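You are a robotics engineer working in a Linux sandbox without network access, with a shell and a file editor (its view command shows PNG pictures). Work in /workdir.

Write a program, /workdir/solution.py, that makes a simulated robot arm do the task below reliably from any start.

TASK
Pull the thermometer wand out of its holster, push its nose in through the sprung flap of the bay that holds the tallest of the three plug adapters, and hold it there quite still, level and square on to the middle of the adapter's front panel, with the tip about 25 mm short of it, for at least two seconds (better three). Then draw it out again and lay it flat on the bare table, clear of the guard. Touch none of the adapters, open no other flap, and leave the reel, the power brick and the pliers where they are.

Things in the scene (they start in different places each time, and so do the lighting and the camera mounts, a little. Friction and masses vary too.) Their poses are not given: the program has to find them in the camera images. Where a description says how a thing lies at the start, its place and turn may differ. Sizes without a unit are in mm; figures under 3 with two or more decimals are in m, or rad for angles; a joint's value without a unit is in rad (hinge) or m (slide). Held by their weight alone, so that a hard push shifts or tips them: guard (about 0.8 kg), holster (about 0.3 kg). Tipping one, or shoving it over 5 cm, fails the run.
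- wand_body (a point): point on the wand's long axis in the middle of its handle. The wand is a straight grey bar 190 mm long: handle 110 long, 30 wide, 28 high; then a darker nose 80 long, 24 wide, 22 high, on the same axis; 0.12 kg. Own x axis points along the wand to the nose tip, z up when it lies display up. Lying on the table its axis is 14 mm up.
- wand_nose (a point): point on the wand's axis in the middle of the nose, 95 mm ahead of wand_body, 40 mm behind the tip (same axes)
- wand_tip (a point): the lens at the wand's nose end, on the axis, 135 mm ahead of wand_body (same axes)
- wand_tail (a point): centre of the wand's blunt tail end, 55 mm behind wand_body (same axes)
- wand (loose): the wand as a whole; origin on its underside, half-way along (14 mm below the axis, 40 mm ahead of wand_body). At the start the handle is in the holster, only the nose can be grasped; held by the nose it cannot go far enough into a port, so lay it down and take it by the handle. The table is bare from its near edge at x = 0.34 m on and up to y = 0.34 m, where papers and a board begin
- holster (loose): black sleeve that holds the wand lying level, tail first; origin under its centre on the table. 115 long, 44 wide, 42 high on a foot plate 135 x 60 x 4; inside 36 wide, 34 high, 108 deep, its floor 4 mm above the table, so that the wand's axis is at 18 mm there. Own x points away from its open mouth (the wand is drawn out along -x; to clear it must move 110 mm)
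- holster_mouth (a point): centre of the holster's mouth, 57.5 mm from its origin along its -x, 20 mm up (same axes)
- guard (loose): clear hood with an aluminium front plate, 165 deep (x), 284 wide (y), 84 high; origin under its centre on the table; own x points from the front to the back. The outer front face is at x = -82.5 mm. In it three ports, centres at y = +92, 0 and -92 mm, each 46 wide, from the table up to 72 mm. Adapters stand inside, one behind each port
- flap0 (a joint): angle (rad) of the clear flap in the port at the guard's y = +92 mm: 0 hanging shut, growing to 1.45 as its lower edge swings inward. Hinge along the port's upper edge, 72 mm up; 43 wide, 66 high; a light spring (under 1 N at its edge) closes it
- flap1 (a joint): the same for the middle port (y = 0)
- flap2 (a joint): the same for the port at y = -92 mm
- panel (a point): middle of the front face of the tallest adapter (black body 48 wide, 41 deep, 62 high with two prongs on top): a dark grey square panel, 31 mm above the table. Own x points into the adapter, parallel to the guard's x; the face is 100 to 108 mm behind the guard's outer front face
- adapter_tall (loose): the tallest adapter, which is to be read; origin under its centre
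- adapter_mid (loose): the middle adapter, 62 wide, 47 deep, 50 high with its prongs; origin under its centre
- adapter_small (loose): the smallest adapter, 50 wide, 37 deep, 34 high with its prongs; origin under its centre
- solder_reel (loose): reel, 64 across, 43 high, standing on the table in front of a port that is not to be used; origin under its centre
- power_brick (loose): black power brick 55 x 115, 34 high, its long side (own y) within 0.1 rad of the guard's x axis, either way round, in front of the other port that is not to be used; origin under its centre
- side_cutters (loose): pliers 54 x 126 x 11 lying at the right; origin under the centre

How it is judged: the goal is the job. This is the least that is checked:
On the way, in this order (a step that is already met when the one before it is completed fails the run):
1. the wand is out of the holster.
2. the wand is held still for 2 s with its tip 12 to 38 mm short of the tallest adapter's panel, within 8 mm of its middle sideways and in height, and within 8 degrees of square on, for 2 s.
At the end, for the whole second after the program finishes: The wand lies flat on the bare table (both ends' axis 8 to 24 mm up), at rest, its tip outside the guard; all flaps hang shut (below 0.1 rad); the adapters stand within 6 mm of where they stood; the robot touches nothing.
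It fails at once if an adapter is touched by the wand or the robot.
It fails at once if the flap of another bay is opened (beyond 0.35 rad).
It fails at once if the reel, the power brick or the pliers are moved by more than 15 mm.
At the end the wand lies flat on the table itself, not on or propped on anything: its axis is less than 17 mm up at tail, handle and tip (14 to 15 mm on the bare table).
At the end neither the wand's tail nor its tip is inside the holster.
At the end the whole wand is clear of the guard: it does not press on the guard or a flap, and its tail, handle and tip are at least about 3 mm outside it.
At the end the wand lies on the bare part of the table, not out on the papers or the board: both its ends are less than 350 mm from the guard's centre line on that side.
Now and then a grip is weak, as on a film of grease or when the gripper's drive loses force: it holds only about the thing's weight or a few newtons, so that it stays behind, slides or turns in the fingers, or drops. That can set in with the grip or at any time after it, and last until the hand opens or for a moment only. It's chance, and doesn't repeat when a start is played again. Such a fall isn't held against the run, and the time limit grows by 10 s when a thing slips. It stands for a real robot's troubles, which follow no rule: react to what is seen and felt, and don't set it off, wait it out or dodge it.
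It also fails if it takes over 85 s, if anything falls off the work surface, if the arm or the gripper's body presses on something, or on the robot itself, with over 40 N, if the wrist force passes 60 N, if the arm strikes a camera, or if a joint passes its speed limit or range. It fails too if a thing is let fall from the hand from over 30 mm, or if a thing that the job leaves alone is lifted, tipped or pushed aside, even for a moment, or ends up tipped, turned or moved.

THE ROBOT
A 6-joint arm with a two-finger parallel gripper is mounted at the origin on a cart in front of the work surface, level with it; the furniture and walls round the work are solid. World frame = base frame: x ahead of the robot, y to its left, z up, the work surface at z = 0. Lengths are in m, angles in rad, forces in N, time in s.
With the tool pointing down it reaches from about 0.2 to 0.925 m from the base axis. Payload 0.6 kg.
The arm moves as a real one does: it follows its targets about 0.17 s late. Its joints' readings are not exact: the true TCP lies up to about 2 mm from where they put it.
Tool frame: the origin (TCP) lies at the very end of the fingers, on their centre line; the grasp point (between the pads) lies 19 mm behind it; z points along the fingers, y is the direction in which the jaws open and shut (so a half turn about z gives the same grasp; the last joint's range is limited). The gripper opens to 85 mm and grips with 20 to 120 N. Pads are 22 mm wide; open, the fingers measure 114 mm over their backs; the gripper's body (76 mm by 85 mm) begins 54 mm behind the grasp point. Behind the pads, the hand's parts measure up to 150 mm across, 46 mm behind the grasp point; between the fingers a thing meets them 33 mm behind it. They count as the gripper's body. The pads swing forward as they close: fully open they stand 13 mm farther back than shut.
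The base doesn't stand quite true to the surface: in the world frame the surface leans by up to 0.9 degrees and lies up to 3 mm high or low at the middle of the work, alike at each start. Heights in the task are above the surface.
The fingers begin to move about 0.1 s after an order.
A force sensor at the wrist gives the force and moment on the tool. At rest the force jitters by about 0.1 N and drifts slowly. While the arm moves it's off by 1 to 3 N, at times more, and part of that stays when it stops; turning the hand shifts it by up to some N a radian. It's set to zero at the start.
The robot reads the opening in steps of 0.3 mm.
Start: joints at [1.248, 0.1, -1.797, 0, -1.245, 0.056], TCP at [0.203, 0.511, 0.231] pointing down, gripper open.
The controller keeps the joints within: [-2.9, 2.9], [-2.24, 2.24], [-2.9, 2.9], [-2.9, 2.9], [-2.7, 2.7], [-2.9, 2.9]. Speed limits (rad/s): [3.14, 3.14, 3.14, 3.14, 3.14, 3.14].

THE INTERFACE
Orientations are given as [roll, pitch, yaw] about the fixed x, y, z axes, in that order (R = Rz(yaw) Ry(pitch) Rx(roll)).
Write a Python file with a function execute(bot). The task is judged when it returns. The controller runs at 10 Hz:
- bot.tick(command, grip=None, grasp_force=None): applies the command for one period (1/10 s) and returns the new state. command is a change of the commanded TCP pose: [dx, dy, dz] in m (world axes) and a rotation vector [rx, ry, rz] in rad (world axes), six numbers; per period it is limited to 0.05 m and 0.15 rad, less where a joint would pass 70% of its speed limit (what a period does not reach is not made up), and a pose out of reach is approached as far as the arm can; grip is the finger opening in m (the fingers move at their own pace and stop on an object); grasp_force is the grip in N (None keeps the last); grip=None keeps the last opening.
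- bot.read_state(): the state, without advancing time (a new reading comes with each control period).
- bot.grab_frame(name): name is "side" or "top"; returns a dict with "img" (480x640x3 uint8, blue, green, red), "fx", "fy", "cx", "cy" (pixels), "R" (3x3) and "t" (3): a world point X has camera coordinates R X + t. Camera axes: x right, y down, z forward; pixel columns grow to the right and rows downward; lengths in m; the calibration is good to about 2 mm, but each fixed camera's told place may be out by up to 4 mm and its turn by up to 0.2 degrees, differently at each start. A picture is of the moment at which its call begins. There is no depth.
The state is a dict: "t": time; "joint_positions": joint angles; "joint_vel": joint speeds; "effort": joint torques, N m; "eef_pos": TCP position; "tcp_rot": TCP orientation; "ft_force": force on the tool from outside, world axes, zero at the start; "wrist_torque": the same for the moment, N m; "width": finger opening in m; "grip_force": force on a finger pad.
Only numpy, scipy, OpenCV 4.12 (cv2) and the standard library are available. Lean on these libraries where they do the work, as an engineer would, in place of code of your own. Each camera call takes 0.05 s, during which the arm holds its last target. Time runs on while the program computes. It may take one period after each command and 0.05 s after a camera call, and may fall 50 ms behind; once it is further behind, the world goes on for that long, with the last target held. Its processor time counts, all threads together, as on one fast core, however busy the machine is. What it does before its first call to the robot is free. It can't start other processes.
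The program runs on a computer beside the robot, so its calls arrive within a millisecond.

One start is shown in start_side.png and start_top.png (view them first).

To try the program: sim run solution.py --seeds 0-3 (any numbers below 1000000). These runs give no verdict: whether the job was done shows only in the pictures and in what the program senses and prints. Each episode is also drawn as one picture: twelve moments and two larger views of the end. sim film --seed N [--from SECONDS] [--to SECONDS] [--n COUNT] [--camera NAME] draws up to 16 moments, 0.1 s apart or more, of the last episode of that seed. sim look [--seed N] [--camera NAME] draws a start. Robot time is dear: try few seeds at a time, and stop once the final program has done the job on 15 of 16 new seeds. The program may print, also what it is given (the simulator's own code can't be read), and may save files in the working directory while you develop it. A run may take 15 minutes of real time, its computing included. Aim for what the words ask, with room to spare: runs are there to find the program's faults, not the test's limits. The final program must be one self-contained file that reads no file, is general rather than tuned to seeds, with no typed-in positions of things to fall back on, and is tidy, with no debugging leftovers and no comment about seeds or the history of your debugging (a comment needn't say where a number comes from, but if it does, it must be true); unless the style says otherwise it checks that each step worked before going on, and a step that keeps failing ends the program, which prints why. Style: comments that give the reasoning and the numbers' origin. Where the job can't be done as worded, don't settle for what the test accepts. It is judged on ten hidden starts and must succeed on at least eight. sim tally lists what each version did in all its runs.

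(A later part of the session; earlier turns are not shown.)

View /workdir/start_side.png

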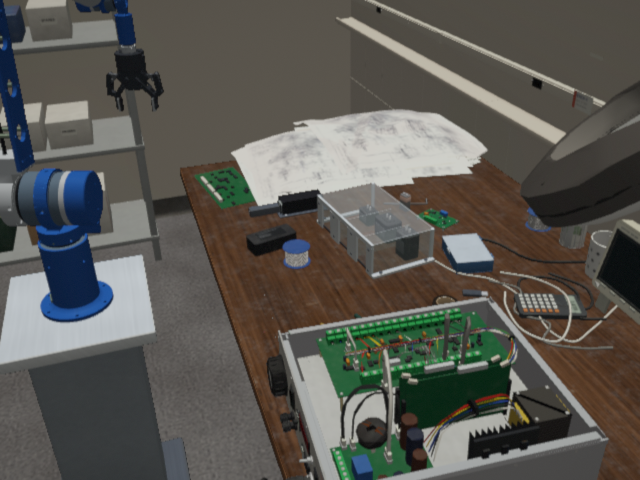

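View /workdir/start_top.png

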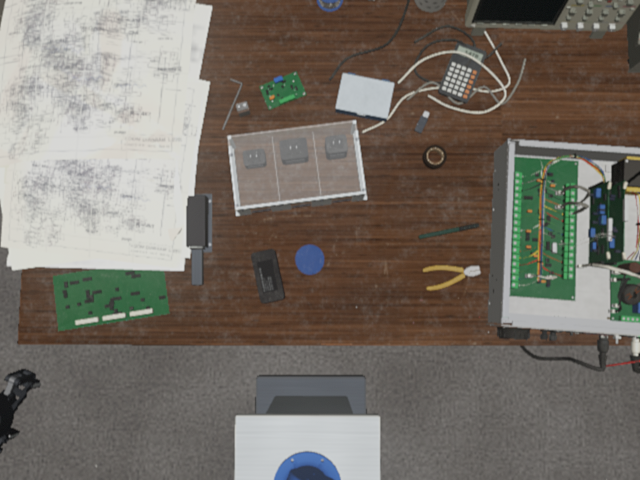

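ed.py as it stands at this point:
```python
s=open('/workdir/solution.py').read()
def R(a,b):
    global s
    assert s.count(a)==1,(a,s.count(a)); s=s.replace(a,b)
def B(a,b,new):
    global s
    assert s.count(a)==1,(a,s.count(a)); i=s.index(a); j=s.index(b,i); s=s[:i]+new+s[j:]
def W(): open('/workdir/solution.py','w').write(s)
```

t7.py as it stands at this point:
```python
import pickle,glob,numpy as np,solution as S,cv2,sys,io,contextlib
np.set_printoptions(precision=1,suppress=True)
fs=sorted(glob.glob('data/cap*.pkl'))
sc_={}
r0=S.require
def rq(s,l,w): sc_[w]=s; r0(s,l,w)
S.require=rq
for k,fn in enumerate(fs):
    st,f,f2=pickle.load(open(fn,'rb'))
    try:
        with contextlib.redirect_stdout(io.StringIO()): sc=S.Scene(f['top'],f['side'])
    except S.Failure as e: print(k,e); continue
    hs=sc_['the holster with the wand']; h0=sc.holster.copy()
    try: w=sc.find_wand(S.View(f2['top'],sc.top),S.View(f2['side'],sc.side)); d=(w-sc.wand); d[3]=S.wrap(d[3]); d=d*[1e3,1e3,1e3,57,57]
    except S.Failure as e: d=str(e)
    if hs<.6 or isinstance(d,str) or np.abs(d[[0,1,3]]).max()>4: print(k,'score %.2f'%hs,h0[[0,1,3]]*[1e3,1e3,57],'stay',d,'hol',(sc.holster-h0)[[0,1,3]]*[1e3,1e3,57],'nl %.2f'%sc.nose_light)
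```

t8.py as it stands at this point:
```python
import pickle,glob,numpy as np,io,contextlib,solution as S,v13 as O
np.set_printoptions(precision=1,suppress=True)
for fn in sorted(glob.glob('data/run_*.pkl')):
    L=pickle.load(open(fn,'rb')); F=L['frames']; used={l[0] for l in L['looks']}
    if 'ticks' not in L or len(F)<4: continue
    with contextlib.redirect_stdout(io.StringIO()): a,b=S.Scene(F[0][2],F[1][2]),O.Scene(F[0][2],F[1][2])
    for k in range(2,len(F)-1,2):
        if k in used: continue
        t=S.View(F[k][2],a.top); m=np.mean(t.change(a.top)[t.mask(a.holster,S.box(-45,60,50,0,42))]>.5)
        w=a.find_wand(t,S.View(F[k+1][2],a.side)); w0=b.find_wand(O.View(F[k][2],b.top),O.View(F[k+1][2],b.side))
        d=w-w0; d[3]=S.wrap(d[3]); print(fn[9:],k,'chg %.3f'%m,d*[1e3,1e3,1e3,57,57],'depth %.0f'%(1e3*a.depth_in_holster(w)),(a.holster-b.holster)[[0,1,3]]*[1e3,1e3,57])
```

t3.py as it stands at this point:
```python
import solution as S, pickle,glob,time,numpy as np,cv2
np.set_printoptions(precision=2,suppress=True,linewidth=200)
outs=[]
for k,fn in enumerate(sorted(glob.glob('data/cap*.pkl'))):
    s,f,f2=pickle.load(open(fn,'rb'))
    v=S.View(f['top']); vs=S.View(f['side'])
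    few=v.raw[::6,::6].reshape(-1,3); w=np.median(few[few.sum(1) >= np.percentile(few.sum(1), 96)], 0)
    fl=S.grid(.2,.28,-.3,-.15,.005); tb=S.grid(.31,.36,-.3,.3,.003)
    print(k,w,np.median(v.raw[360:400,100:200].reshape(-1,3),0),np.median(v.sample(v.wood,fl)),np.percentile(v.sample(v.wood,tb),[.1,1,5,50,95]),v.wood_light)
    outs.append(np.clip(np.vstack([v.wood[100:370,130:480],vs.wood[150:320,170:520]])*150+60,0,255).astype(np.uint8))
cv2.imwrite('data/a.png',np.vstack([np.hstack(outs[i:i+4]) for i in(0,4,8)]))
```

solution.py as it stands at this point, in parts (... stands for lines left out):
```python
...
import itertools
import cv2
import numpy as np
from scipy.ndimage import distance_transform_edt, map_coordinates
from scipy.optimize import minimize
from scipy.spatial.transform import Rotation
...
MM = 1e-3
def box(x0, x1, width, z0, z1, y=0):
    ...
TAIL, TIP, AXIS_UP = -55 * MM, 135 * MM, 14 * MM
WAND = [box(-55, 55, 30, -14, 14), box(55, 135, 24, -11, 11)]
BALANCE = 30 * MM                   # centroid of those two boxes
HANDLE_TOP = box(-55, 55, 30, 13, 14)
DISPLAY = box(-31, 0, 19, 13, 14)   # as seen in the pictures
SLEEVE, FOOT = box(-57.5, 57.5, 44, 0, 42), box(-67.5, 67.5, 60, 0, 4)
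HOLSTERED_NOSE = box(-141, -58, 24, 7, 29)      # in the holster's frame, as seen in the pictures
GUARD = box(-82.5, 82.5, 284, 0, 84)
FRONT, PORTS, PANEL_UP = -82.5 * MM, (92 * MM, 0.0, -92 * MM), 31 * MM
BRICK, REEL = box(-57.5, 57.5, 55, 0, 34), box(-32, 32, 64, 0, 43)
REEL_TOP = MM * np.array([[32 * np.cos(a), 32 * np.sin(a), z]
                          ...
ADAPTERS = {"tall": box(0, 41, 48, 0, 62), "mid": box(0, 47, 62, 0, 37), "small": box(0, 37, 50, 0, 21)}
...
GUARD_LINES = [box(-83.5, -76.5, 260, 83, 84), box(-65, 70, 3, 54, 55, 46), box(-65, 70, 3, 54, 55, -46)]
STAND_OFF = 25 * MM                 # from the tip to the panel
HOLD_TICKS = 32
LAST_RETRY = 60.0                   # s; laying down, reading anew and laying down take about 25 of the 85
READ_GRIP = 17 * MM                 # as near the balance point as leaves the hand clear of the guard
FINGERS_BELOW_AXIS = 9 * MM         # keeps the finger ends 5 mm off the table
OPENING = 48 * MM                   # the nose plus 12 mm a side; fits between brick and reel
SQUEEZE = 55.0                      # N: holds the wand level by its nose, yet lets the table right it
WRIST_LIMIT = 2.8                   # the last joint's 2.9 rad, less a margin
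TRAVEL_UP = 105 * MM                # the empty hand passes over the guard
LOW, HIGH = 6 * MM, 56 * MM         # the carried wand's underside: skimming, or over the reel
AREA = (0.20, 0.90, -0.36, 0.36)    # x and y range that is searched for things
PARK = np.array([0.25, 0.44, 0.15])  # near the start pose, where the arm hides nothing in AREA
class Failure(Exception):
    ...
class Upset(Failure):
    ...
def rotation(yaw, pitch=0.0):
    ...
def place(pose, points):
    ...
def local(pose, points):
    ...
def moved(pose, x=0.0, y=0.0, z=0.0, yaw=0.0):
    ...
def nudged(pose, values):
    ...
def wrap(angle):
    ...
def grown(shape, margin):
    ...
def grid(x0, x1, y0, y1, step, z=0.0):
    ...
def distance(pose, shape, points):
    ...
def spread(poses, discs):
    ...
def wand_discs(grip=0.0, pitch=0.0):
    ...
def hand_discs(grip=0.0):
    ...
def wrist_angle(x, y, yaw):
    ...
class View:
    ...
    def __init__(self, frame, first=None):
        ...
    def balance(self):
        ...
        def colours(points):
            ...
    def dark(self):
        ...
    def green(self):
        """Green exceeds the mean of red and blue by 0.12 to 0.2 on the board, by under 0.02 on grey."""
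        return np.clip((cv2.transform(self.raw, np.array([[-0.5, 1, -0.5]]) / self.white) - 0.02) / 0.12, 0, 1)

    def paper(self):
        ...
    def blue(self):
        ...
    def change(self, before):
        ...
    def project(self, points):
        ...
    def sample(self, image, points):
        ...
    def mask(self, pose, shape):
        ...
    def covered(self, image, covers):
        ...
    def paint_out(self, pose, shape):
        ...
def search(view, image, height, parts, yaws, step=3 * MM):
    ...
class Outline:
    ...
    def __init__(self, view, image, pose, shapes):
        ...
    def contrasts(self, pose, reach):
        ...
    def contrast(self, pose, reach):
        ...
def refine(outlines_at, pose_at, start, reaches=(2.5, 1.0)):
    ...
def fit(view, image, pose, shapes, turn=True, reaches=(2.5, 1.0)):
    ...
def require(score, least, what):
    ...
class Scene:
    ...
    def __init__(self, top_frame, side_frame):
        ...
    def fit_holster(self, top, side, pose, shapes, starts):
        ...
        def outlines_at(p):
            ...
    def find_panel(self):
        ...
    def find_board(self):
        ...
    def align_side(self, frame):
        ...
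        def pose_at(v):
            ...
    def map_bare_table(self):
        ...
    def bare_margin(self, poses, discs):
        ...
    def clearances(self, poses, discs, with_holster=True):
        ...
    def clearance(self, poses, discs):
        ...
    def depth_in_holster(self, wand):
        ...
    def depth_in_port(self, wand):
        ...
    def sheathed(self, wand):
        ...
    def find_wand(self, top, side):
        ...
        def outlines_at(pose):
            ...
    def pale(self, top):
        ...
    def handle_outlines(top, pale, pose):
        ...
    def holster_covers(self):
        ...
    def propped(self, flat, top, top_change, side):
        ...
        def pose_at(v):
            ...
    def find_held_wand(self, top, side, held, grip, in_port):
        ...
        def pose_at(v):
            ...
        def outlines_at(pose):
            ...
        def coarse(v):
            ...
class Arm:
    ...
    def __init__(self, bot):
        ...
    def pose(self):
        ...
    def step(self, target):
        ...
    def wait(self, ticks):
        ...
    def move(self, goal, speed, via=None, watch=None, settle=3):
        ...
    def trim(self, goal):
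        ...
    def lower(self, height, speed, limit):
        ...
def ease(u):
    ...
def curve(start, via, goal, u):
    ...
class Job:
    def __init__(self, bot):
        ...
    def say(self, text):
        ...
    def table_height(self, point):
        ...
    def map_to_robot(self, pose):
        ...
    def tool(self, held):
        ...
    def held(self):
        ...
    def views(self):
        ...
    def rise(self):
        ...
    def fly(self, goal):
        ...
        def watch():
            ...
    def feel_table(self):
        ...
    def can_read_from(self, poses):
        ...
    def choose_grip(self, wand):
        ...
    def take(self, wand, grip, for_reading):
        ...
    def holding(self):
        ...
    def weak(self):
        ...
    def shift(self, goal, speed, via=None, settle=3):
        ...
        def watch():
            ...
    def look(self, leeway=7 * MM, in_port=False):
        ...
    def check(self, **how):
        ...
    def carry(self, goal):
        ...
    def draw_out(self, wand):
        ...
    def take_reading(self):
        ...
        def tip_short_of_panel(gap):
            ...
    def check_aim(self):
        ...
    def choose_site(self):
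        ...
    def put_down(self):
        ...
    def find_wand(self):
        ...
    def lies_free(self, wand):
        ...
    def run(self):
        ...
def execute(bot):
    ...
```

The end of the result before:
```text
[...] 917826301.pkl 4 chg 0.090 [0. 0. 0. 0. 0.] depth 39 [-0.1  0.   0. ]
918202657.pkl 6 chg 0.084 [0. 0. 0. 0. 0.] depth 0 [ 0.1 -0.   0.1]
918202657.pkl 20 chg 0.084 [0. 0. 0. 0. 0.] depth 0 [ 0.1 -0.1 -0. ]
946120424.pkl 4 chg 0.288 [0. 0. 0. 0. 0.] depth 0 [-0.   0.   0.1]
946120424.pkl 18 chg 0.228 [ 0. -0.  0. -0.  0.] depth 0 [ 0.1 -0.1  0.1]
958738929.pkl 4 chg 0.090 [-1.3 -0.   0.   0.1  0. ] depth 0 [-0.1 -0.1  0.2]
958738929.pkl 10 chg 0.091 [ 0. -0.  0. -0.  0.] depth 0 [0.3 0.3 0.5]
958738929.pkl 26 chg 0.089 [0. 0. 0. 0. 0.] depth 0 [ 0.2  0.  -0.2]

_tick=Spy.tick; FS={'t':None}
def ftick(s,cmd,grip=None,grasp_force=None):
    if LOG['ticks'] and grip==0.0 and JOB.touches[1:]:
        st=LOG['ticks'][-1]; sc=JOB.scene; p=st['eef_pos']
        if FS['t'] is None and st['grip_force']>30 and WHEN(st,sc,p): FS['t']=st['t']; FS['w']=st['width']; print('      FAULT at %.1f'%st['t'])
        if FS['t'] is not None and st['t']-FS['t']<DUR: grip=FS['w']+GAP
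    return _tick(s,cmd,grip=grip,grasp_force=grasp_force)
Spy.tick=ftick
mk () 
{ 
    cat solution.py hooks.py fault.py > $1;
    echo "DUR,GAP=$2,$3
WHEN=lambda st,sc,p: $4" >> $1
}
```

```bash
cd /workdir && cat > e15.py <<'E'
from ed import *
B('''                # The wand never enters the holster nose first''','''        rough = max(options''','''                points = place(option, axis)
                # The wand never enters the holster nose first, and must show wherever nothing covers it.
                if distance(self.holster, SLEEVE, points).min() > 0 or np.cos(option[3] - self.holster[3]) < 0.9:
                    missing = np.nansum(1 - top.sample(change, points))
                    options.append((sum(o.contrast(option, 2.0) for o in outlines) - missing, option))
''')
W()
E
python e15.py; python t7.py; python t8.py | awk '{print $1,$2,$5,$6,$7,$8,$9,$10}'
```

```text
20 score 1.51 [637.7 151.6  -5.2] stay [-5.2  0.3 -4.   0.   0. ] hol [0. 0. 0.] nl 0.49
21 score 1.34 [632.6 214.7   2.3] stay [-5.7 -0.8 -4.   0.   0. ] hol [0. 0. 0.] nl 0.40
25 score 1.03 [622.2 269.5  -7.9] stay [-8.7  1.1 -4.   0.   0. ] hol [0. 0. 0.] nl 0.39
32 score 1.30 [490.4 261.9   6.6] stay [-4.7 -0.6 -4.   0.   0. ] hol [0. 0. 0.] nl 0.40
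38 score 1.04 [573.  283.5  -8.6] stay [-5.4  2.7 -4.   0.   0. ] hol [0. 0. 0.] nl 0.48
39 score 1.37 [619.8 197.4   3.3] stay [-6.7 -0.8 -4.   0.   0. ] hol [0. 0. 0.] nl 0.45
43 score 1.33 [617.5 193.8   6.3] stay [-4.1 -0.5 -4.   0.   0. ] hol [0. 0. 0.] nl 0.43
47 score 1.18 [497.  257.7   0.4] stay [-6.5 -0.5 -4.   0.   0. ] hol [0. 0. 0.] nl 0.42
49 score 1.44 [636.6 172.3  10.4] stay [-5.5 -1.8 -4.   0.   0. ] hol [0. 0. 0.] nl 0.50
60 score 0.83 [584.  284.6  -8.1] stay [-6.9  2.  -4.   0.   0. ] hol [0. 0. 0.] nl 0.45
68 score 1.40 [495.6 241.5  -4.7] stay [-8.3  0.8 -4.   0.   0. ] hol [0. 0. 0.] nl 0.47
92 score 0.60 [590.9 290.8  -6.7] stay [ 3.6  1.9 -4.   0.   0. ] hol [0. 0. 0.] nl 0.48
95 score 1.35 [632.2 226.2   0.9] stay [-6.1  1.1 -4.   0.   0. ] hol [0. 0. 0.] nl 0.45
102 score 0.76 [604.3 276.8   6.9] stay [ 4.5  0.4 -4.   0.   0. ] hol [0. 0. 0.] nl 0.44
106 score 1.21 [554.7 241.3  -6.9] stay [ -2.7  19.2 -19.3  11.1 -11.7] hol [0. 0. 0.] nl 0.45
108 score 1.51 [637.2 158.8  -5.9] stay [-5.9  0.1 -4.   0.   0. ] hol [0. 0. 0.] nl 0.44
119 score 1.21 [502.  267.3  10.4] stay [-4.4 -0.2 -4.   0.   0. ] hol [0. 0. 0.] nl 0.40
141 score 1.01 [629.8 239.6  -1.3] stay [ 4.1  7.4 -4.   0.   0. ] hol [0. 0. 0.] nl 0.48
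109532977.pkl 4 [0. 0. 0. 0. 0.] depth
109532977.pkl 18 [0. 0. 0. 0. 0.] depth
795909957.pkl 4 [0. 0. 0. 0. 0.] depth
795909957.pkl 8 [0. 0. 0. 0. 0.] depth
795909957.pkl 22 [0. 0. 0. 0. 0.] depth
860452006.pkl 6 [ 0. 0. 0. -0. 0.]
860452006.pkl 12 [ 0. -0. 0. -0. 0.]
860452006.pkl 16 [ 0. -0.1 0. -0. 0.
860452006.pkl 28 [ 0. 0. 0. -0. 0.]
917825749.pkl 4 [-0. 0. 0. -0. 0.] depth
917826301.pkl 4 [0. 0. 0. 0. 0.] depth
918202657.pkl 6 [0. 0. 0. 0. 0.] depth
918202657.pkl 20 [0. 0. 0. 0. 0.] depth
946120424.pkl 4 [0. 0. 0. 0. 0.] depth
946120424.pkl 18 [ 0. -0. 0. -0. 0.]
958738929.pkl 4 [-1.3 -0. 0. 0.1 0. ]
958738929.pkl 10 [ 0. -0. 0. -0. 0.]
958738929.pkl 26 [0. 0. 0. 0. 0.] depth
```

```bash
cd /workdir && python mock.py 2>&1 | grep -E 'FAIL|^(92|93|130|102|122) |^\{' ; cat solution.py hooks.py > dev.py; sim run dev.py --seeds 2008-2009
```

```text
92 | t 39 clr empty 7 (t10) held 0 (t14) wrist 2.62 nosez 11 com 401 rate 0.045 0.14 2 bare [29. 28.] edge 302 hol [591. 291.  -7.]
93 | t 41 clr empty 4 (t11) held 0 (t13) wrist 2.61 nosez 11 com 397 rate 0.045 0.14 2 bare [30. 26.] edge 300 hol [587. 297.  -6.]
102 | t 40 clr empty 14 (t5) held 8 (t29) wrist 2.61 nosez 11 com 418 rate 0.045 0.14 2 bare [17. 45.] edge 306 hol [604. 277.   7.]
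122 | t 38 clr empty 7 (t4) held 7 (t27) wrist 2.51 nosez 11 com 370 rate 0.045 0.14 2 bare [19. 16.] edge 302 hol [606. 275.   4.]
130 | t 37 clr empty 5 (t10) held 0 (t13) wrist 2.68 nosez 11 com 390 rate 0.045 0.14 2 bare [21. 25.] edge 296 hol [580. 284.  -8.]
{'the guard': (np.float32(0.56), np.float32(0.83)), 'the reel': (np.float32(0.78), np.float32(0.82)), 'the reel from the side': (np.float64(0.85), np.float64(0.99)), 'the power brick': (np.float32(0.74), np.float32(0.92)), 'the holster with the wand': (np.float32(0.6), np.float32(1.57)), 'the circuit board': (1, 2)}
seed 2008: ran (43.38 s, 1.77 s of it while the program computed)
  peaks (forces smoothed over 0.04 s; joint_speed as a share of its limit): {'wrist_N': 11.26, 'joint_speed': 0.54}
  printed:
    /workdir/data/run_899883280.pkl
    adapters from the left: small, tall, mid; panel 102.7 mm in, +0.4 mm aside
      9.4 s  table at +1.7 and +0.2 mm
      9.4 s  taking the wand 63 mm from its tip
          look 14.6 0.49 [-1.  -1.1 -2.8  0.7] tipup -3.7 tailup -1.2 est [ 0.  0. 72.] F 57
          found [483.5 222.3  14.  182.1   0. ] clear 23 bare 24 holster [-2.6 -1.7  0.   4.4  0. ]
     19.9 s  taking the wand 118 mm from its tip
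          look 24.2 0.53 [ 0.5  2.6 -2.4 -0.6] tipup -1.1 tailup -3.2 est [ 0.3  1.2 17. ] F 57
          look 29.5 0.49 [ 2.6 -0.2  0.2  0.7] tipup -1.2 tailup 1.1 est [-3.  -1.2 19.9] F 57
          look 32.1 0.44 [-0.2 -0.2  2.2 -0.6] tipup 3.4 tailup 1.4 est [-1.7 -1.4 18.6] F 57
     32.1 s  tip 25.1 mm short of the panel, -0.2 mm aside
          look 35.4 0.44 [-0.4 -0.1  2.1 -0.6] tipup 3.3 tailup 1.4 est [-1.7 -1.4 18.6] F 57
     35.4 s  tip 25.1 mm short of the panel, -0.2 mm aside
          look 37.3 0.49 [-0.3 -0.1  0.2  0.8] tipup -1.4 tailup 1.2 est [-1.7 -1.4 18.6] F 57
          look 37.3 0.49 [-0.2 -0.   0.2  0.9] tipup -1.6 tailup 1.3 est [-1.8 -1.5 18.7] F 57
          found [451.9  17.4  14.  352.3   0. ] clear 23 bare 26 holster [-2.3 -1.5  0.   4.3  0. ]
     41.8 s  done: the adapter is read and the wand lies on the bare table
seed 2009: ran (45.5 s, 1.9 s of it while the program computed)
  peaks (forces smoothed over 0.04 s; joint_speed as a share of its limit): {'wrist_N': 10.65, 'joint_speed': 0.53}
  printed:
    /workdir/data/run_899880517.pkl
    adapters from the left: small, mid, tall; panel 103.9 mm in, -3.2 mm aside
     10.2 s  table at +2.3 and +0.2 mm
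     10.2 s  taking the wand 63 mm from its tip
          look 15.4 0.55 [-0.7 -5.4 -2.8  1.4] tipup -4.3 tailup 0.2 est [ 0.  0. 72.] F 55
          found [477.8 223.1  14.  175.    0. ] clear 34 bare 34 holster [-0.3 -1.8  0.   4.2  0. ]
     21.0 s  taking the wand 118 mm from its tip
          look 25.3 0.60 [ 0.2  0.9 -1.5  0.6] tipup -2.7 tailup -0.7 est [-1.6  5.1 17. ] F 57
          look 31.1 0.52 [ 0.3 -0.7  0.8  0.8] tipup -0.8 tailup 1.8 est [-3.1  4.5 18.3] F 57
          look 33.8 0.53 [ 0.4 -0.2  2.3 -0.6] tipup 3.5 tailup 1.5 est [-2.9  3.9 18.1] F 57
     33.8 s  tip 24.3 mm short of the panel, +0.4 mm aside
          look 37.1 0.53 [ 0.6 -0.1  2.1 -0.6] tipup 3.2 tailup 1.3 est [-2.9  3.9 18.1] F 57
     37.1 s  tip 24.2 mm short of the panel, -0.2 mm aside
          look 39.0 0.52 [ 0.  -0.   0.7  0.7] tipup -0.7 tailup 1.6 est [-2.9  3.9 18.1] F 57
          look 39.0 0.51 [-0.2  0.   0.7  0.8] tipup -0.9 tailup 1.7 est [-2.9  3.9 18.1] F 57
          found [ 423.9 -145.1   14.     6.6    0. ] clear 23 bare 25 holster [ 0.7 -1.7  0.   4.2  0. ]
     43.9 s  done: the adapter is read and the wand lies on the bare table
seed 2008 drawn, picture: /workdir/pics/film_198_2008.png
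seed 2009 drawn, picture: /workdir/pics/film_198_2009.png
2 run
```

View /workdir/pics/film_198_2009.png

```bash
cd /workdir && sed -n '/def find_wand(self, top/,/def pale/p' solution.py; awk 'length>120' solution.py; python -m pyflakes solution.py 2>&1 | head
```

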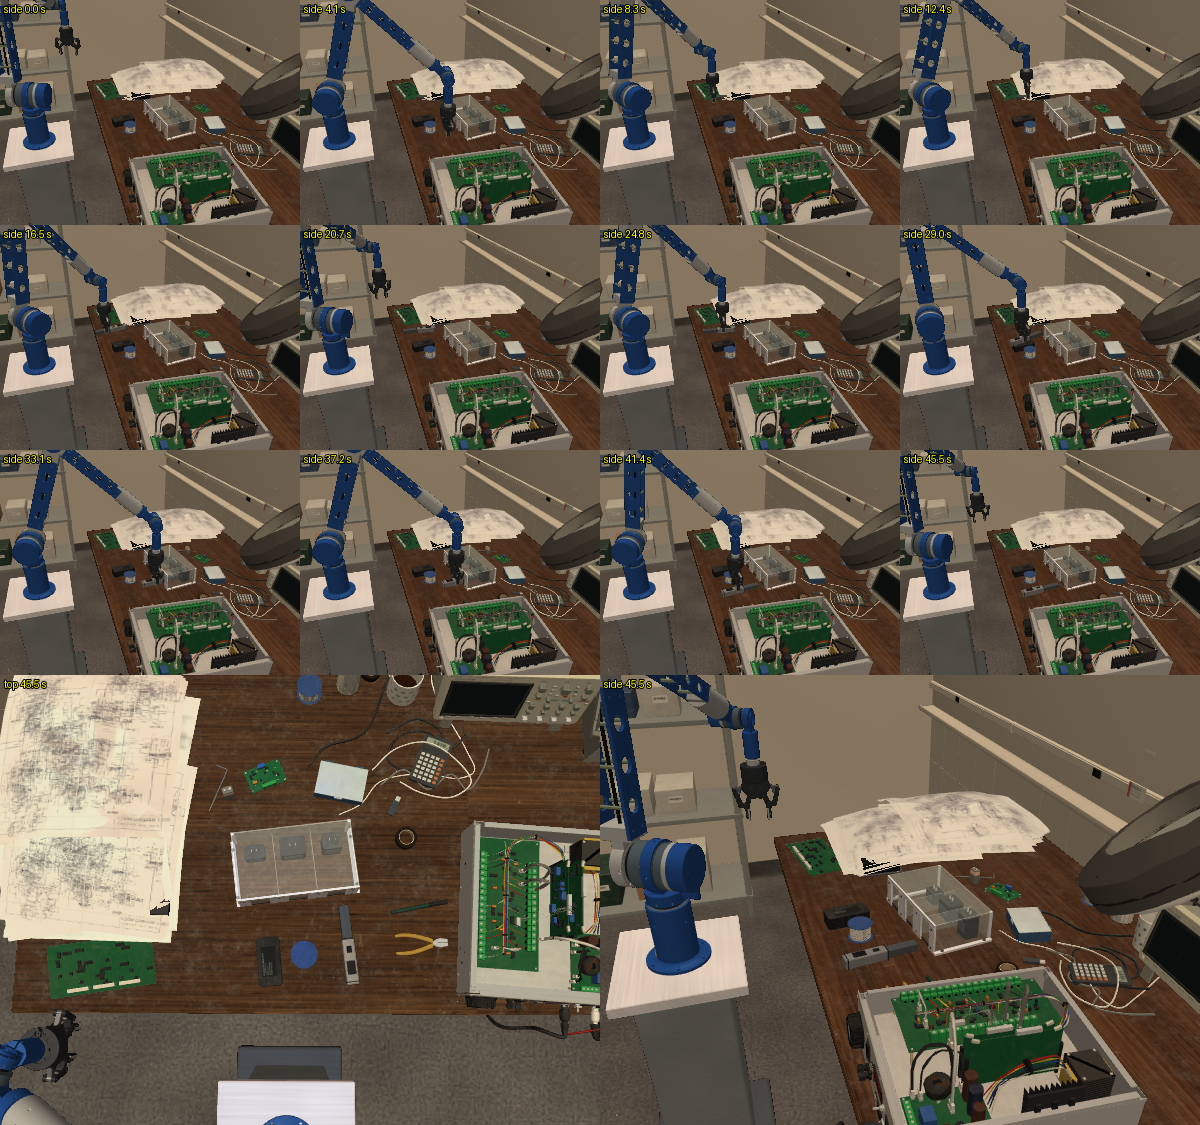

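```text
    def find_wand(self, top, side):
        """The wand's pose wherever it lies, with the arm parked."""
        change = top.change(self.top)
        # Without the nose the holster's fit is poorer, so it is redone only if the holster has been moved.
        if np.mean(change[top.mask(self.holster, box(-45, 60, 50, 0, 42))] > 0.5) > 0.02:
            self.holster = self.fit_holster(top, side, self.holster, [SLEEVE, FOOT], [(0, 0, 0)])
        covers = [(self.guard, GUARD)] + self.holster_covers()
        floor = np.zeros(5), box(0, self.edge / MM, 2000, 0, 0)
        bar = box(-95, 95, 27, 0, 28)
        score, middle = search(top, np.nan_to_num(2 * top.covered(change, covers + [floor]) - 1), 20 * MM,
                               [(bar, 1), (grown(bar, 10 * MM), -0.7)], np.arange(0, np.pi, 0.08))
        require(score, 0.35, "the wand")

        # Part of the bar may be hidden, so try both directions and a range of places along it.
        change, pale = top.covered(change, covers), top.covered(self.pale(top), covers[:2])

        def outlines_at(pose):
            return [Outline(top, change, pose, WAND)] + self.handle_outlines(top, pale, pose)

        options, axis = [], grid(TAIL, TIP, 0, MM, 2 * MM)
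        for turn in (0, np.pi):
            pose = moved(moved(middle, yaw=turn), -40 * MM, 0, AXIS_UP)
            outlines = outlines_at(pose)
            for along in range(-100, 101, 4):
                option = moved(pose, along * MM)
                points = place(option, axis)
                # The wand never enters the holster nose first, and must show wherever nothing covers it.
                if distance(self.holster, SLEEVE, points).min() > 0 or np.cos(option[3] - self.holster[3]) < 0.9:
                    missing = np.nansum(1 - top.sample(change, points))
                    options.append((sum(o.contrast(option, 2.0) for o in outlines) - missing, option))
        rough = max(options, key=lambda option: option[0])[1]
        pose = nudged(rough, refine(outlines_at, lambda v: nudged(rough, v), np.zeros(3))[1])
        if self.depth_in_holster(pose) > 90 * MM:
            # So deep in, the sleeve tells the wand's direction better than the short nose does.
            return moved(np.r_[place(pose, [TIP - 20 * MM, 0, 0]), self.holster[3] + np.pi, 0], 20 * MM - TIP)
        if self.sheathed(pose) or self.clearance(pose[:4], wand_discs()) > 0:
            return pose
        return self.propped(pose, top, change, side)

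    def pale(self, top):
```

```bash
cd /workdir && sed -i 's/by 0.12 to 0.2 on the board/by 0.1 to 0.2 on the board/' solution.py && md5sum solution.py && sim run solution.py --seeds 4000-4007
```

```text
6fd259e88ec5b168e8fd26c26b9b6255  solution.py
seed 4000: ran (42.37 s, 1.77 s of it while the program computed)
  peaks (forces smoothed over 0.04 s; joint_speed as a share of its limit): {'wrist_N': 11.47, 'joint_speed': 0.54}
  printed:
    adapters from the left: tall, mid, small; panel 103.7 mm in, -1.2 mm aside
      8.9 s  table at +1.3 and +0.4 mm
      8.9 s  taking the wand 43 mm from its tip
     19.3 s  taking the wand 118 mm from its tip
     30.8 s  tip 23.9 mm short of the panel, -0.2 mm aside
     34.2 s  tip 24.1 mm short of the panel, -0.2 mm aside
     40.7 s  done: the adapter is read and the wand lies on the bare table
seed 4001: ran (44.37 s, 1.47 s of it while the program computed)
  peaks (forces smoothed over 0.04 s; joint_speed as a share of its limit): {'wrist_N': 14.23, 'joint_speed': 0.55}
  printed:
    adapters from the left: mid, small, tall; panel 106.6 mm in, -2.8 mm aside
     10.1 s  table at +2.4 and +0.4 mm
     10.1 s  taking the wand 43 mm from its tip
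     20.4 s  taking the wand 118 mm from its tip
     32.8 s  tip 24.3 mm short of the panel, +1.0 mm aside
     36.1 s  tip 24.3 mm short of the panel, -0.2 mm aside
     42.8 s  done: the adapter is read and the wand lies on the bare table
seed 4002: ran (43.08 s, 1.98 s of it while the program computed)
  peaks (forces smoothed over 0.04 s; joint_speed as a share of its limit): {'wrist_N': 10.99, 'joint_speed': 0.55}
  printed:
    adapters from the left: tall, mid, small; panel 103.0 mm in, -1.2 mm aside
      9.0 s  table at +1.4 and +0.7 mm
      9.0 s  taking the wand 43 mm from its tip
     19.4 s  taking the wand 118 mm from its tip
     32.1 s  tip 25.0 mm short of the panel, -0.6 mm aside
     35.4 s  tip 23.9 mm short of the panel, -0.5 mm aside
     41.5 s  done: the adapter is read and the wand lies on the bare table
seed 4003: ran (43.34 s, 2.04 s of it while the program computed)
  peaks (forces smoothed over 0.04 s; joint_speed as a share of its limit): {'wrist_N': 11.76, 'joint_speed': 0.53}
  printed:
    adapters from the left: mid, tall, small; panel 107.3 mm in, -1.8 mm aside
      9.5 s  table at +1.7 and +0.4 mm
      9.5 s  taking the wand 43 mm from its tip
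     19.6 s  taking the wand 118 mm from its tip
     32.0 s  tip 24.1 mm short of the panel, +0.4 mm aside
     35.3 s  tip 24.0 mm short of the panel, +0.2 mm aside
     41.7 s  done: the adapter is read and the wand lies on the bare table
seed 4004: ran (53.23 s, 2.42 s of it while the program computed)
  peaks (forces smoothed over 0.04 s; joint_speed as a share of its limit): {'wrist_N': 14.05, 'joint_speed': 0.53}
  printed:
    adapters from the left: small, mid, tall; panel 107.9 mm in, +0.5 mm aside
     10.1 s  table at +2.1 and +0.2 mm
     10.1 s  taking the wand 63 mm from its tip
     20.8 s  taking the wand 118 mm from its tip
     25.4 s  the grip has faltered (61 N)
     25.7 s  the wand has slid -0 mm, sunk +4 mm and tipped +3 degrees in the fingers
     29.9 s  taking the wand 118 mm from its tip
     41.7 s  tip 24.1 mm short of the panel, +0.9 mm aside
     45.0 s  tip 24.5 mm short of the panel, +0.4 mm aside
     51.7 s  done: the adapter is read and the wand lies on the bare table
seed 4005: ran (42.5 s, 2.1 s of it while the program computed)
  peaks (forces smoothed over 0.04 s; joint_speed as a share of its limit): {'wrist_N': 11.93, 'joint_speed': 0.54}
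  printed:
    adapters from the left: tall, small, mid; panel 107.9 mm in, -1.1 mm aside
      9.2 s  table at +1.3 and +0.5 mm
      9.2 s  taking the wand 43 mm from its tip
     19.8 s  taking the wand 118 mm from its tip
     31.1 s  tip 24.3 mm short of the panel, -0.4 mm aside
     34.5 s  tip 24.2 mm short of the panel, -0.4 mm aside
     41.0 s  done: the adapter is read and the wand lies on the bare table
seed 4006: ran (44.74 s, 1.64 s of it while the program computed)
  peaks (forces smoothed over 0.04 s; joint_speed as a share of its limit): {'wrist_N': 12.25, 'joint_speed': 0.52}
  printed:
    adapters from the left: small, mid, tall; panel 105.1 mm in, -0.1 mm aside
      9.8 s  table at +2.3 and +0.6 mm
      9.8 s  taking the wand 43 mm from its tip
     19.9 s  taking the wand 118 mm from its tip
     33.2 s  tip 24.4 mm short of the panel, +0.7 mm aside
     36.6 s  tip 24.1 mm short of the panel, -0.0 mm aside
     43.2 s  done: the adapter is read and the wand lies on the bare table
seed 4007: ran (44.13 s, 1.33 s of it while the program computed)
  peaks (forces smoothed over 0.04 s; joint_speed as a share of its limit): {'wrist_N': 10.48, 'joint_speed': 0.54}
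  printed:
    adapters from the left: small, mid, tall; panel 107.8 mm in, -0.7 mm aside
      9.6 s  table at +2.5 and +0.8 mm
      9.6 s  taking the wand 43 mm from its tip
     19.9 s  taking the wand 118 mm from its tip
     32.4 s  tip 23.8 mm short of the panel, +0.8 mm aside
     35.7 s  tip 23.6 mm short of the panel, +0.3 mm aside
     42.5 s  done: the adapter is read and the wand lies on the bare table
seed 4000 drawn, picture: /workdir/pics/film_206_4000.png
seed 4001 drawn, picture: /workdir/pics/film_206_4001.png
seed 4002 drawn, picture: /workdir/pics/film_206_4002.png
seed 4003 drawn, picture: /workdir/pics/film_206_4003.png
seed 4004 drawn, picture: /workdir/pics/film_206_4004.png
seed 4005 drawn, picture: /workdir/pics/film_206_4005.png
seed 4006 drawn, picture: /workdir/pics/film_206_4006.png
seed 4007 drawn, picture: /workdir/pics/film_206_4007.png
8 run
```

```bash
cd /workdir && sim run solution.py --seeds 4008-4015; sim tally | tail -5
```

```text
seed 4008: ran (44.29 s, 2.59 s of it while the program computed)
  peaks (forces smoothed over 0.04 s; joint_speed as a share of its limit): {'wrist_N': 14.96, 'joint_speed': 0.53}
  printed:
    adapters from the left: tall, mid, small; panel 107.7 mm in, -2.6 mm aside
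      9.4 s  table at +1.4 and +0.4 mm
      9.4 s  taking the wand 43 mm from its tip
     20.2 s  taking the wand 118 mm from its tip
     32.8 s  tip 24.0 mm short of the panel, -0.8 mm aside
     36.2 s  tip 24.0 mm short of the panel, -0.8 mm aside
     42.7 s  done: the adapter is read and the wand lies on the bare table
seed 4009: ran (43.38 s, 1.88 s of it while the program computed)
  peaks (forces smoothed over 0.04 s; joint_speed as a share of its limit): {'wrist_N': 9.53, 'joint_speed': 0.53}
  printed:
    adapters from the left: small, tall, mid; panel 102.1 mm in, -2.3 mm aside
      9.6 s  table at +1.8 and +0.2 mm
      9.6 s  taking the wand 38 mm from its tip
     20.1 s  taking the wand 118 mm from its tip
     32.1 s  tip 24.9 mm short of the panel, +0.4 mm aside
     35.5 s  tip 24.4 mm short of the panel, +0.3 mm aside
     41.8 s  done: the adapter is read and the wand lies on the bare table
seed 4010: ran (42.07 s, 2.17 s of it while the program computed)
  peaks (forces smoothed over 0.04 s; joint_speed as a share of its limit): {'wrist_N': 10.11, 'joint_speed': 0.54}
  printed:
    adapters from the left: tall, small, mid; panel 102.3 mm in, +0.8 mm aside
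      8.9 s  table at +1.3 and +0.3 mm
      8.9 s  taking the wand 43 mm from its tip
     19.6 s  taking the wand 118 mm from its tip
     30.9 s  tip 23.7 mm short of the panel, -0.7 mm aside
     34.2 s  tip 23.6 mm short of the panel, -0.3 mm aside
     40.4 s  done: the adapter is read and the wand lies on the bare table
seed 4011: ran (60.22 s, 2.82 s of it while the program computed)
  peaks (forces smoothed over 0.04 s; joint_speed as a share of its limit): {'wrist_N': 11.35, 'joint_speed': 0.53}
  printed:
    adapters from the left: mid, small, tall; panel 105.0 mm in, -0.6 mm aside
     10.2 s  table at +2.3 and +0.5 mm
     10.2 s  taking the wand 43 mm from its tip
     21.5 s  taking the wand 118 mm from its tip
     25.9 s  the wand has slid +1 mm, sunk +3 mm and tipped +4 degrees in the fingers
     30.1 s  taking the wand 118 mm from its tip
     33.6 s  the grip has faltered (10 N)
     37.6 s  taking the wand 118 mm from its tip
     48.6 s  tip 24.6 mm short of the panel, +0.6 mm aside
     51.9 s  tip 24.3 mm short of the panel, +0.2 mm aside
     58.7 s  done: the adapter is read and the wand lies on the bare table
seed 4012: ran (43.91 s, 1.81 s of it while the program computed)
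  peaks (forces smoothed over 0.04 s; joint_speed as a share of its limit): {'wrist_N': 14.26, 'joint_speed': 0.55}
  printed:
    adapters from the left: small, mid, tall; panel 108.5 mm in, -0.1 mm aside
      9.9 s  table at +2.1 and +0.3 mm
      9.9 s  taking the wand 43 mm from its tip
     20.3 s  taking the wand 118 mm from its tip
     32.4 s  tip 24.2 mm short of the panel, +0.2 mm aside
     35.7 s  tip 23.7 mm short of the panel, +0.6 mm aside
     42.4 s  done: the adapter is read and the wand lies on the bare table
seed 4013: ran (43.91 s, 1.91 s of it while the program computed)
  peaks (forces smoothed over 0.04 s; joint_speed as a share of its limit): {'wrist_N': 9.01, 'joint_speed': 0.52}
  printed:
    adapters from the left: small, tall, mid; panel 108.5 mm in, +0.2 mm aside
      9.7 s  table at +1.9 and +0.2 mm
      9.7 s  taking the wand 43 mm from its tip
     20.0 s  taking the wand 118 mm from its tip
     32.5 s  tip 23.9 mm short of the panel, +1.1 mm aside
     35.9 s  tip 23.5 mm short of the panel, -1.1 mm aside
     42.3 s  done: the adapter is read and the wand lies on the bare table
seed 4014: ran (42.88 s, 1.68 s of it while the program computed)
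  peaks (forces smoothed over 0.04 s; joint_speed as a share of its limit): {'wrist_N': 14.01, 'joint_speed': 0.52}
  printed:
    adapters from the left: tall, small, mid; panel 106.4 mm in, -1.4 mm aside
      9.1 s  table at +1.5 and +0.8 mm
      9.1 s  taking the wand 43 mm from its tip
     19.8 s  taking the wand 118 mm from its tip
     31.7 s  tip 24.1 mm short of the panel, -0.4 mm aside
     35.1 s  tip 24.0 mm short of the panel, -0.4 mm aside
     41.3 s  done: the adapter is read and the wand lies on the bare table
seed 4015: ran (51.53 s, 2.12 s of it while the program computed)
  peaks (forces smoothed over 0.04 s; joint_speed as a share of its limit): {'wrist_N': 14.53, 'joint_speed': 0.55}
  printed:
    adapters from the left: small, mid, tall; panel 107.4 mm in, -0.0 mm aside
     10.3 s  table at +2.4 and +0.3 mm
     10.3 s  taking the wand 43 mm from its tip
     20.9 s  taking the wand 118 mm from its tip
     24.6 s  the grip has faltered (26 N)
     28.7 s  taking the wand 118 mm from its tip
     39.9 s  tip 24.2 mm short of the panel, +0.9 mm aside
     43.2 s  tip 24.3 mm short of the panel, +0.3 mm aside
     49.9 s  done: the adapter is read and the wand lies on the bare table
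seed 4008 drawn, picture: /workdir/pics/film_214_4008.png
seed 4009 drawn, picture: /workdir/pics/film_214_4009.png
seed 4010 drawn, picture: /workdir/pics/film_214_4010.png
seed 4011 drawn, picture: /workdir/pics/film_214_4011.png
seed 4012 drawn, picture: /workdir/pics/film_214_4012.png
seed 4013 drawn, picture: /workdir/pics/film_214_4013.png
seed 4014 drawn, picture: /workdir/pics/film_214_4014.png
seed 4015 drawn, picture: /workdir/pics/film_214_4015.png
8 run
version 11, dev.py: 4 runs, on seeds 113,120,126,148; peak wrist force 31 N, highest fall 0 mm, largest shift of a thing to be left alone 0 mm
version 12, dev.py: 4 runs, on seeds 126,148,156,177; peak wrist force 21 N, highest fall 0 mm, largest shift of a thing to be left alone 0 mm
version 13, solution.py: 16 runs, on seeds 2000-2015; peak wrist force 22 N, highest fall 0 mm, largest shift of a thing to be left alone 0 mm
version 14, dev.py: 2 runs, on seeds 2008-2009; peak wrist force 11 N, highest fall 0 mm, largest shift of a thing to be left alone 0 mm
version 15, solution.py as it stands: 16 runs, on seeds 4000-4015; peak wrist force 15 N, highest fall 0 mm, largest shift of a thing to be left alone 0 mm
```

```bash
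cd /workdir && python - <<'E'
import cv2,glob,numpy as np
T=[]
for fn in sorted(glob.glob('pics/film_*_40[01][0-9].png'),key=lambda f:f[-8:]):
    im=cv2.imread(fn)[675+100:675+350,110:480].copy(); im=(255*(im/255)**.75).astype(np.uint8); cv2.putText(im,fn[-8:-4],(5,18),0,.6,(255,0,0),2); T.append(im)
cv2.imwrite('data/a.png',np.vstack([np.hstack(T[i:i+4]) for i in range(0,16,4)]))
E
sim film --seed 4011 --from 47 --to 54 --n 4 --camera side; md5sum solution.py
```

View /workdir/data/a.png

```text
picture: /workdir/pics/part_1_4011.png
6fd259e88ec5b168e8fd26c26b9b6255  solution.py
```

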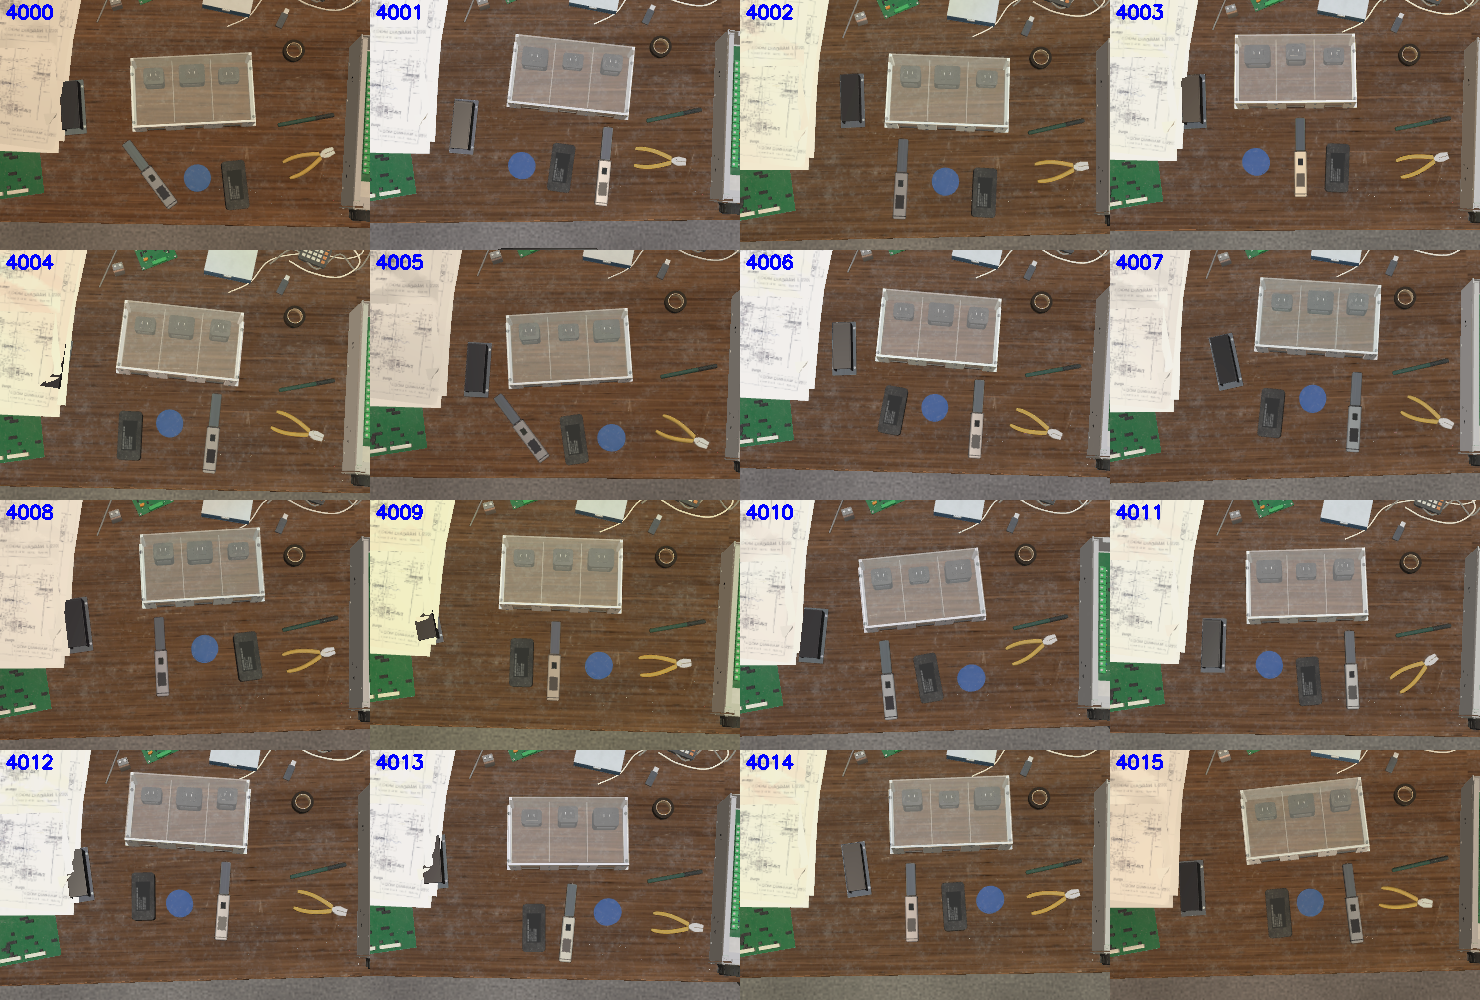

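View /workdir/pics/part_1_4011.png

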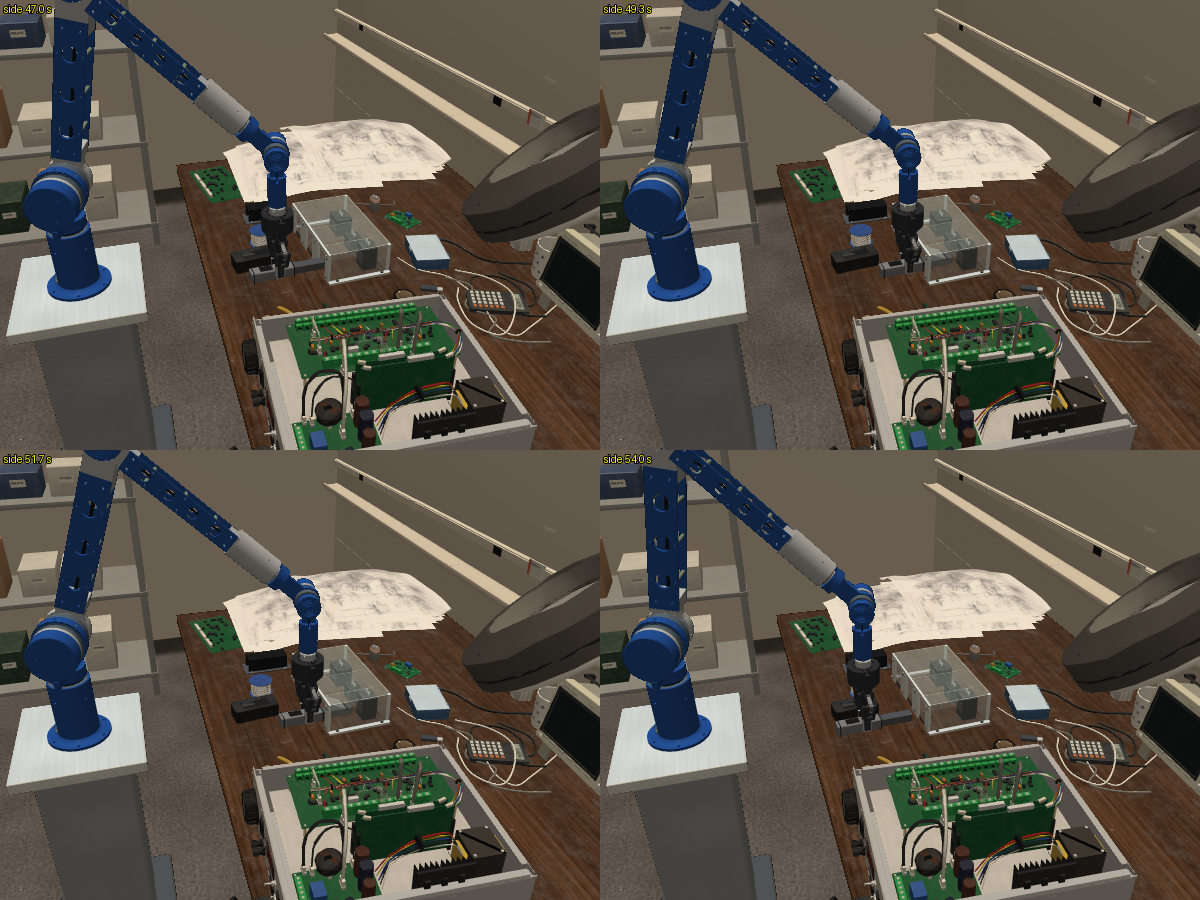

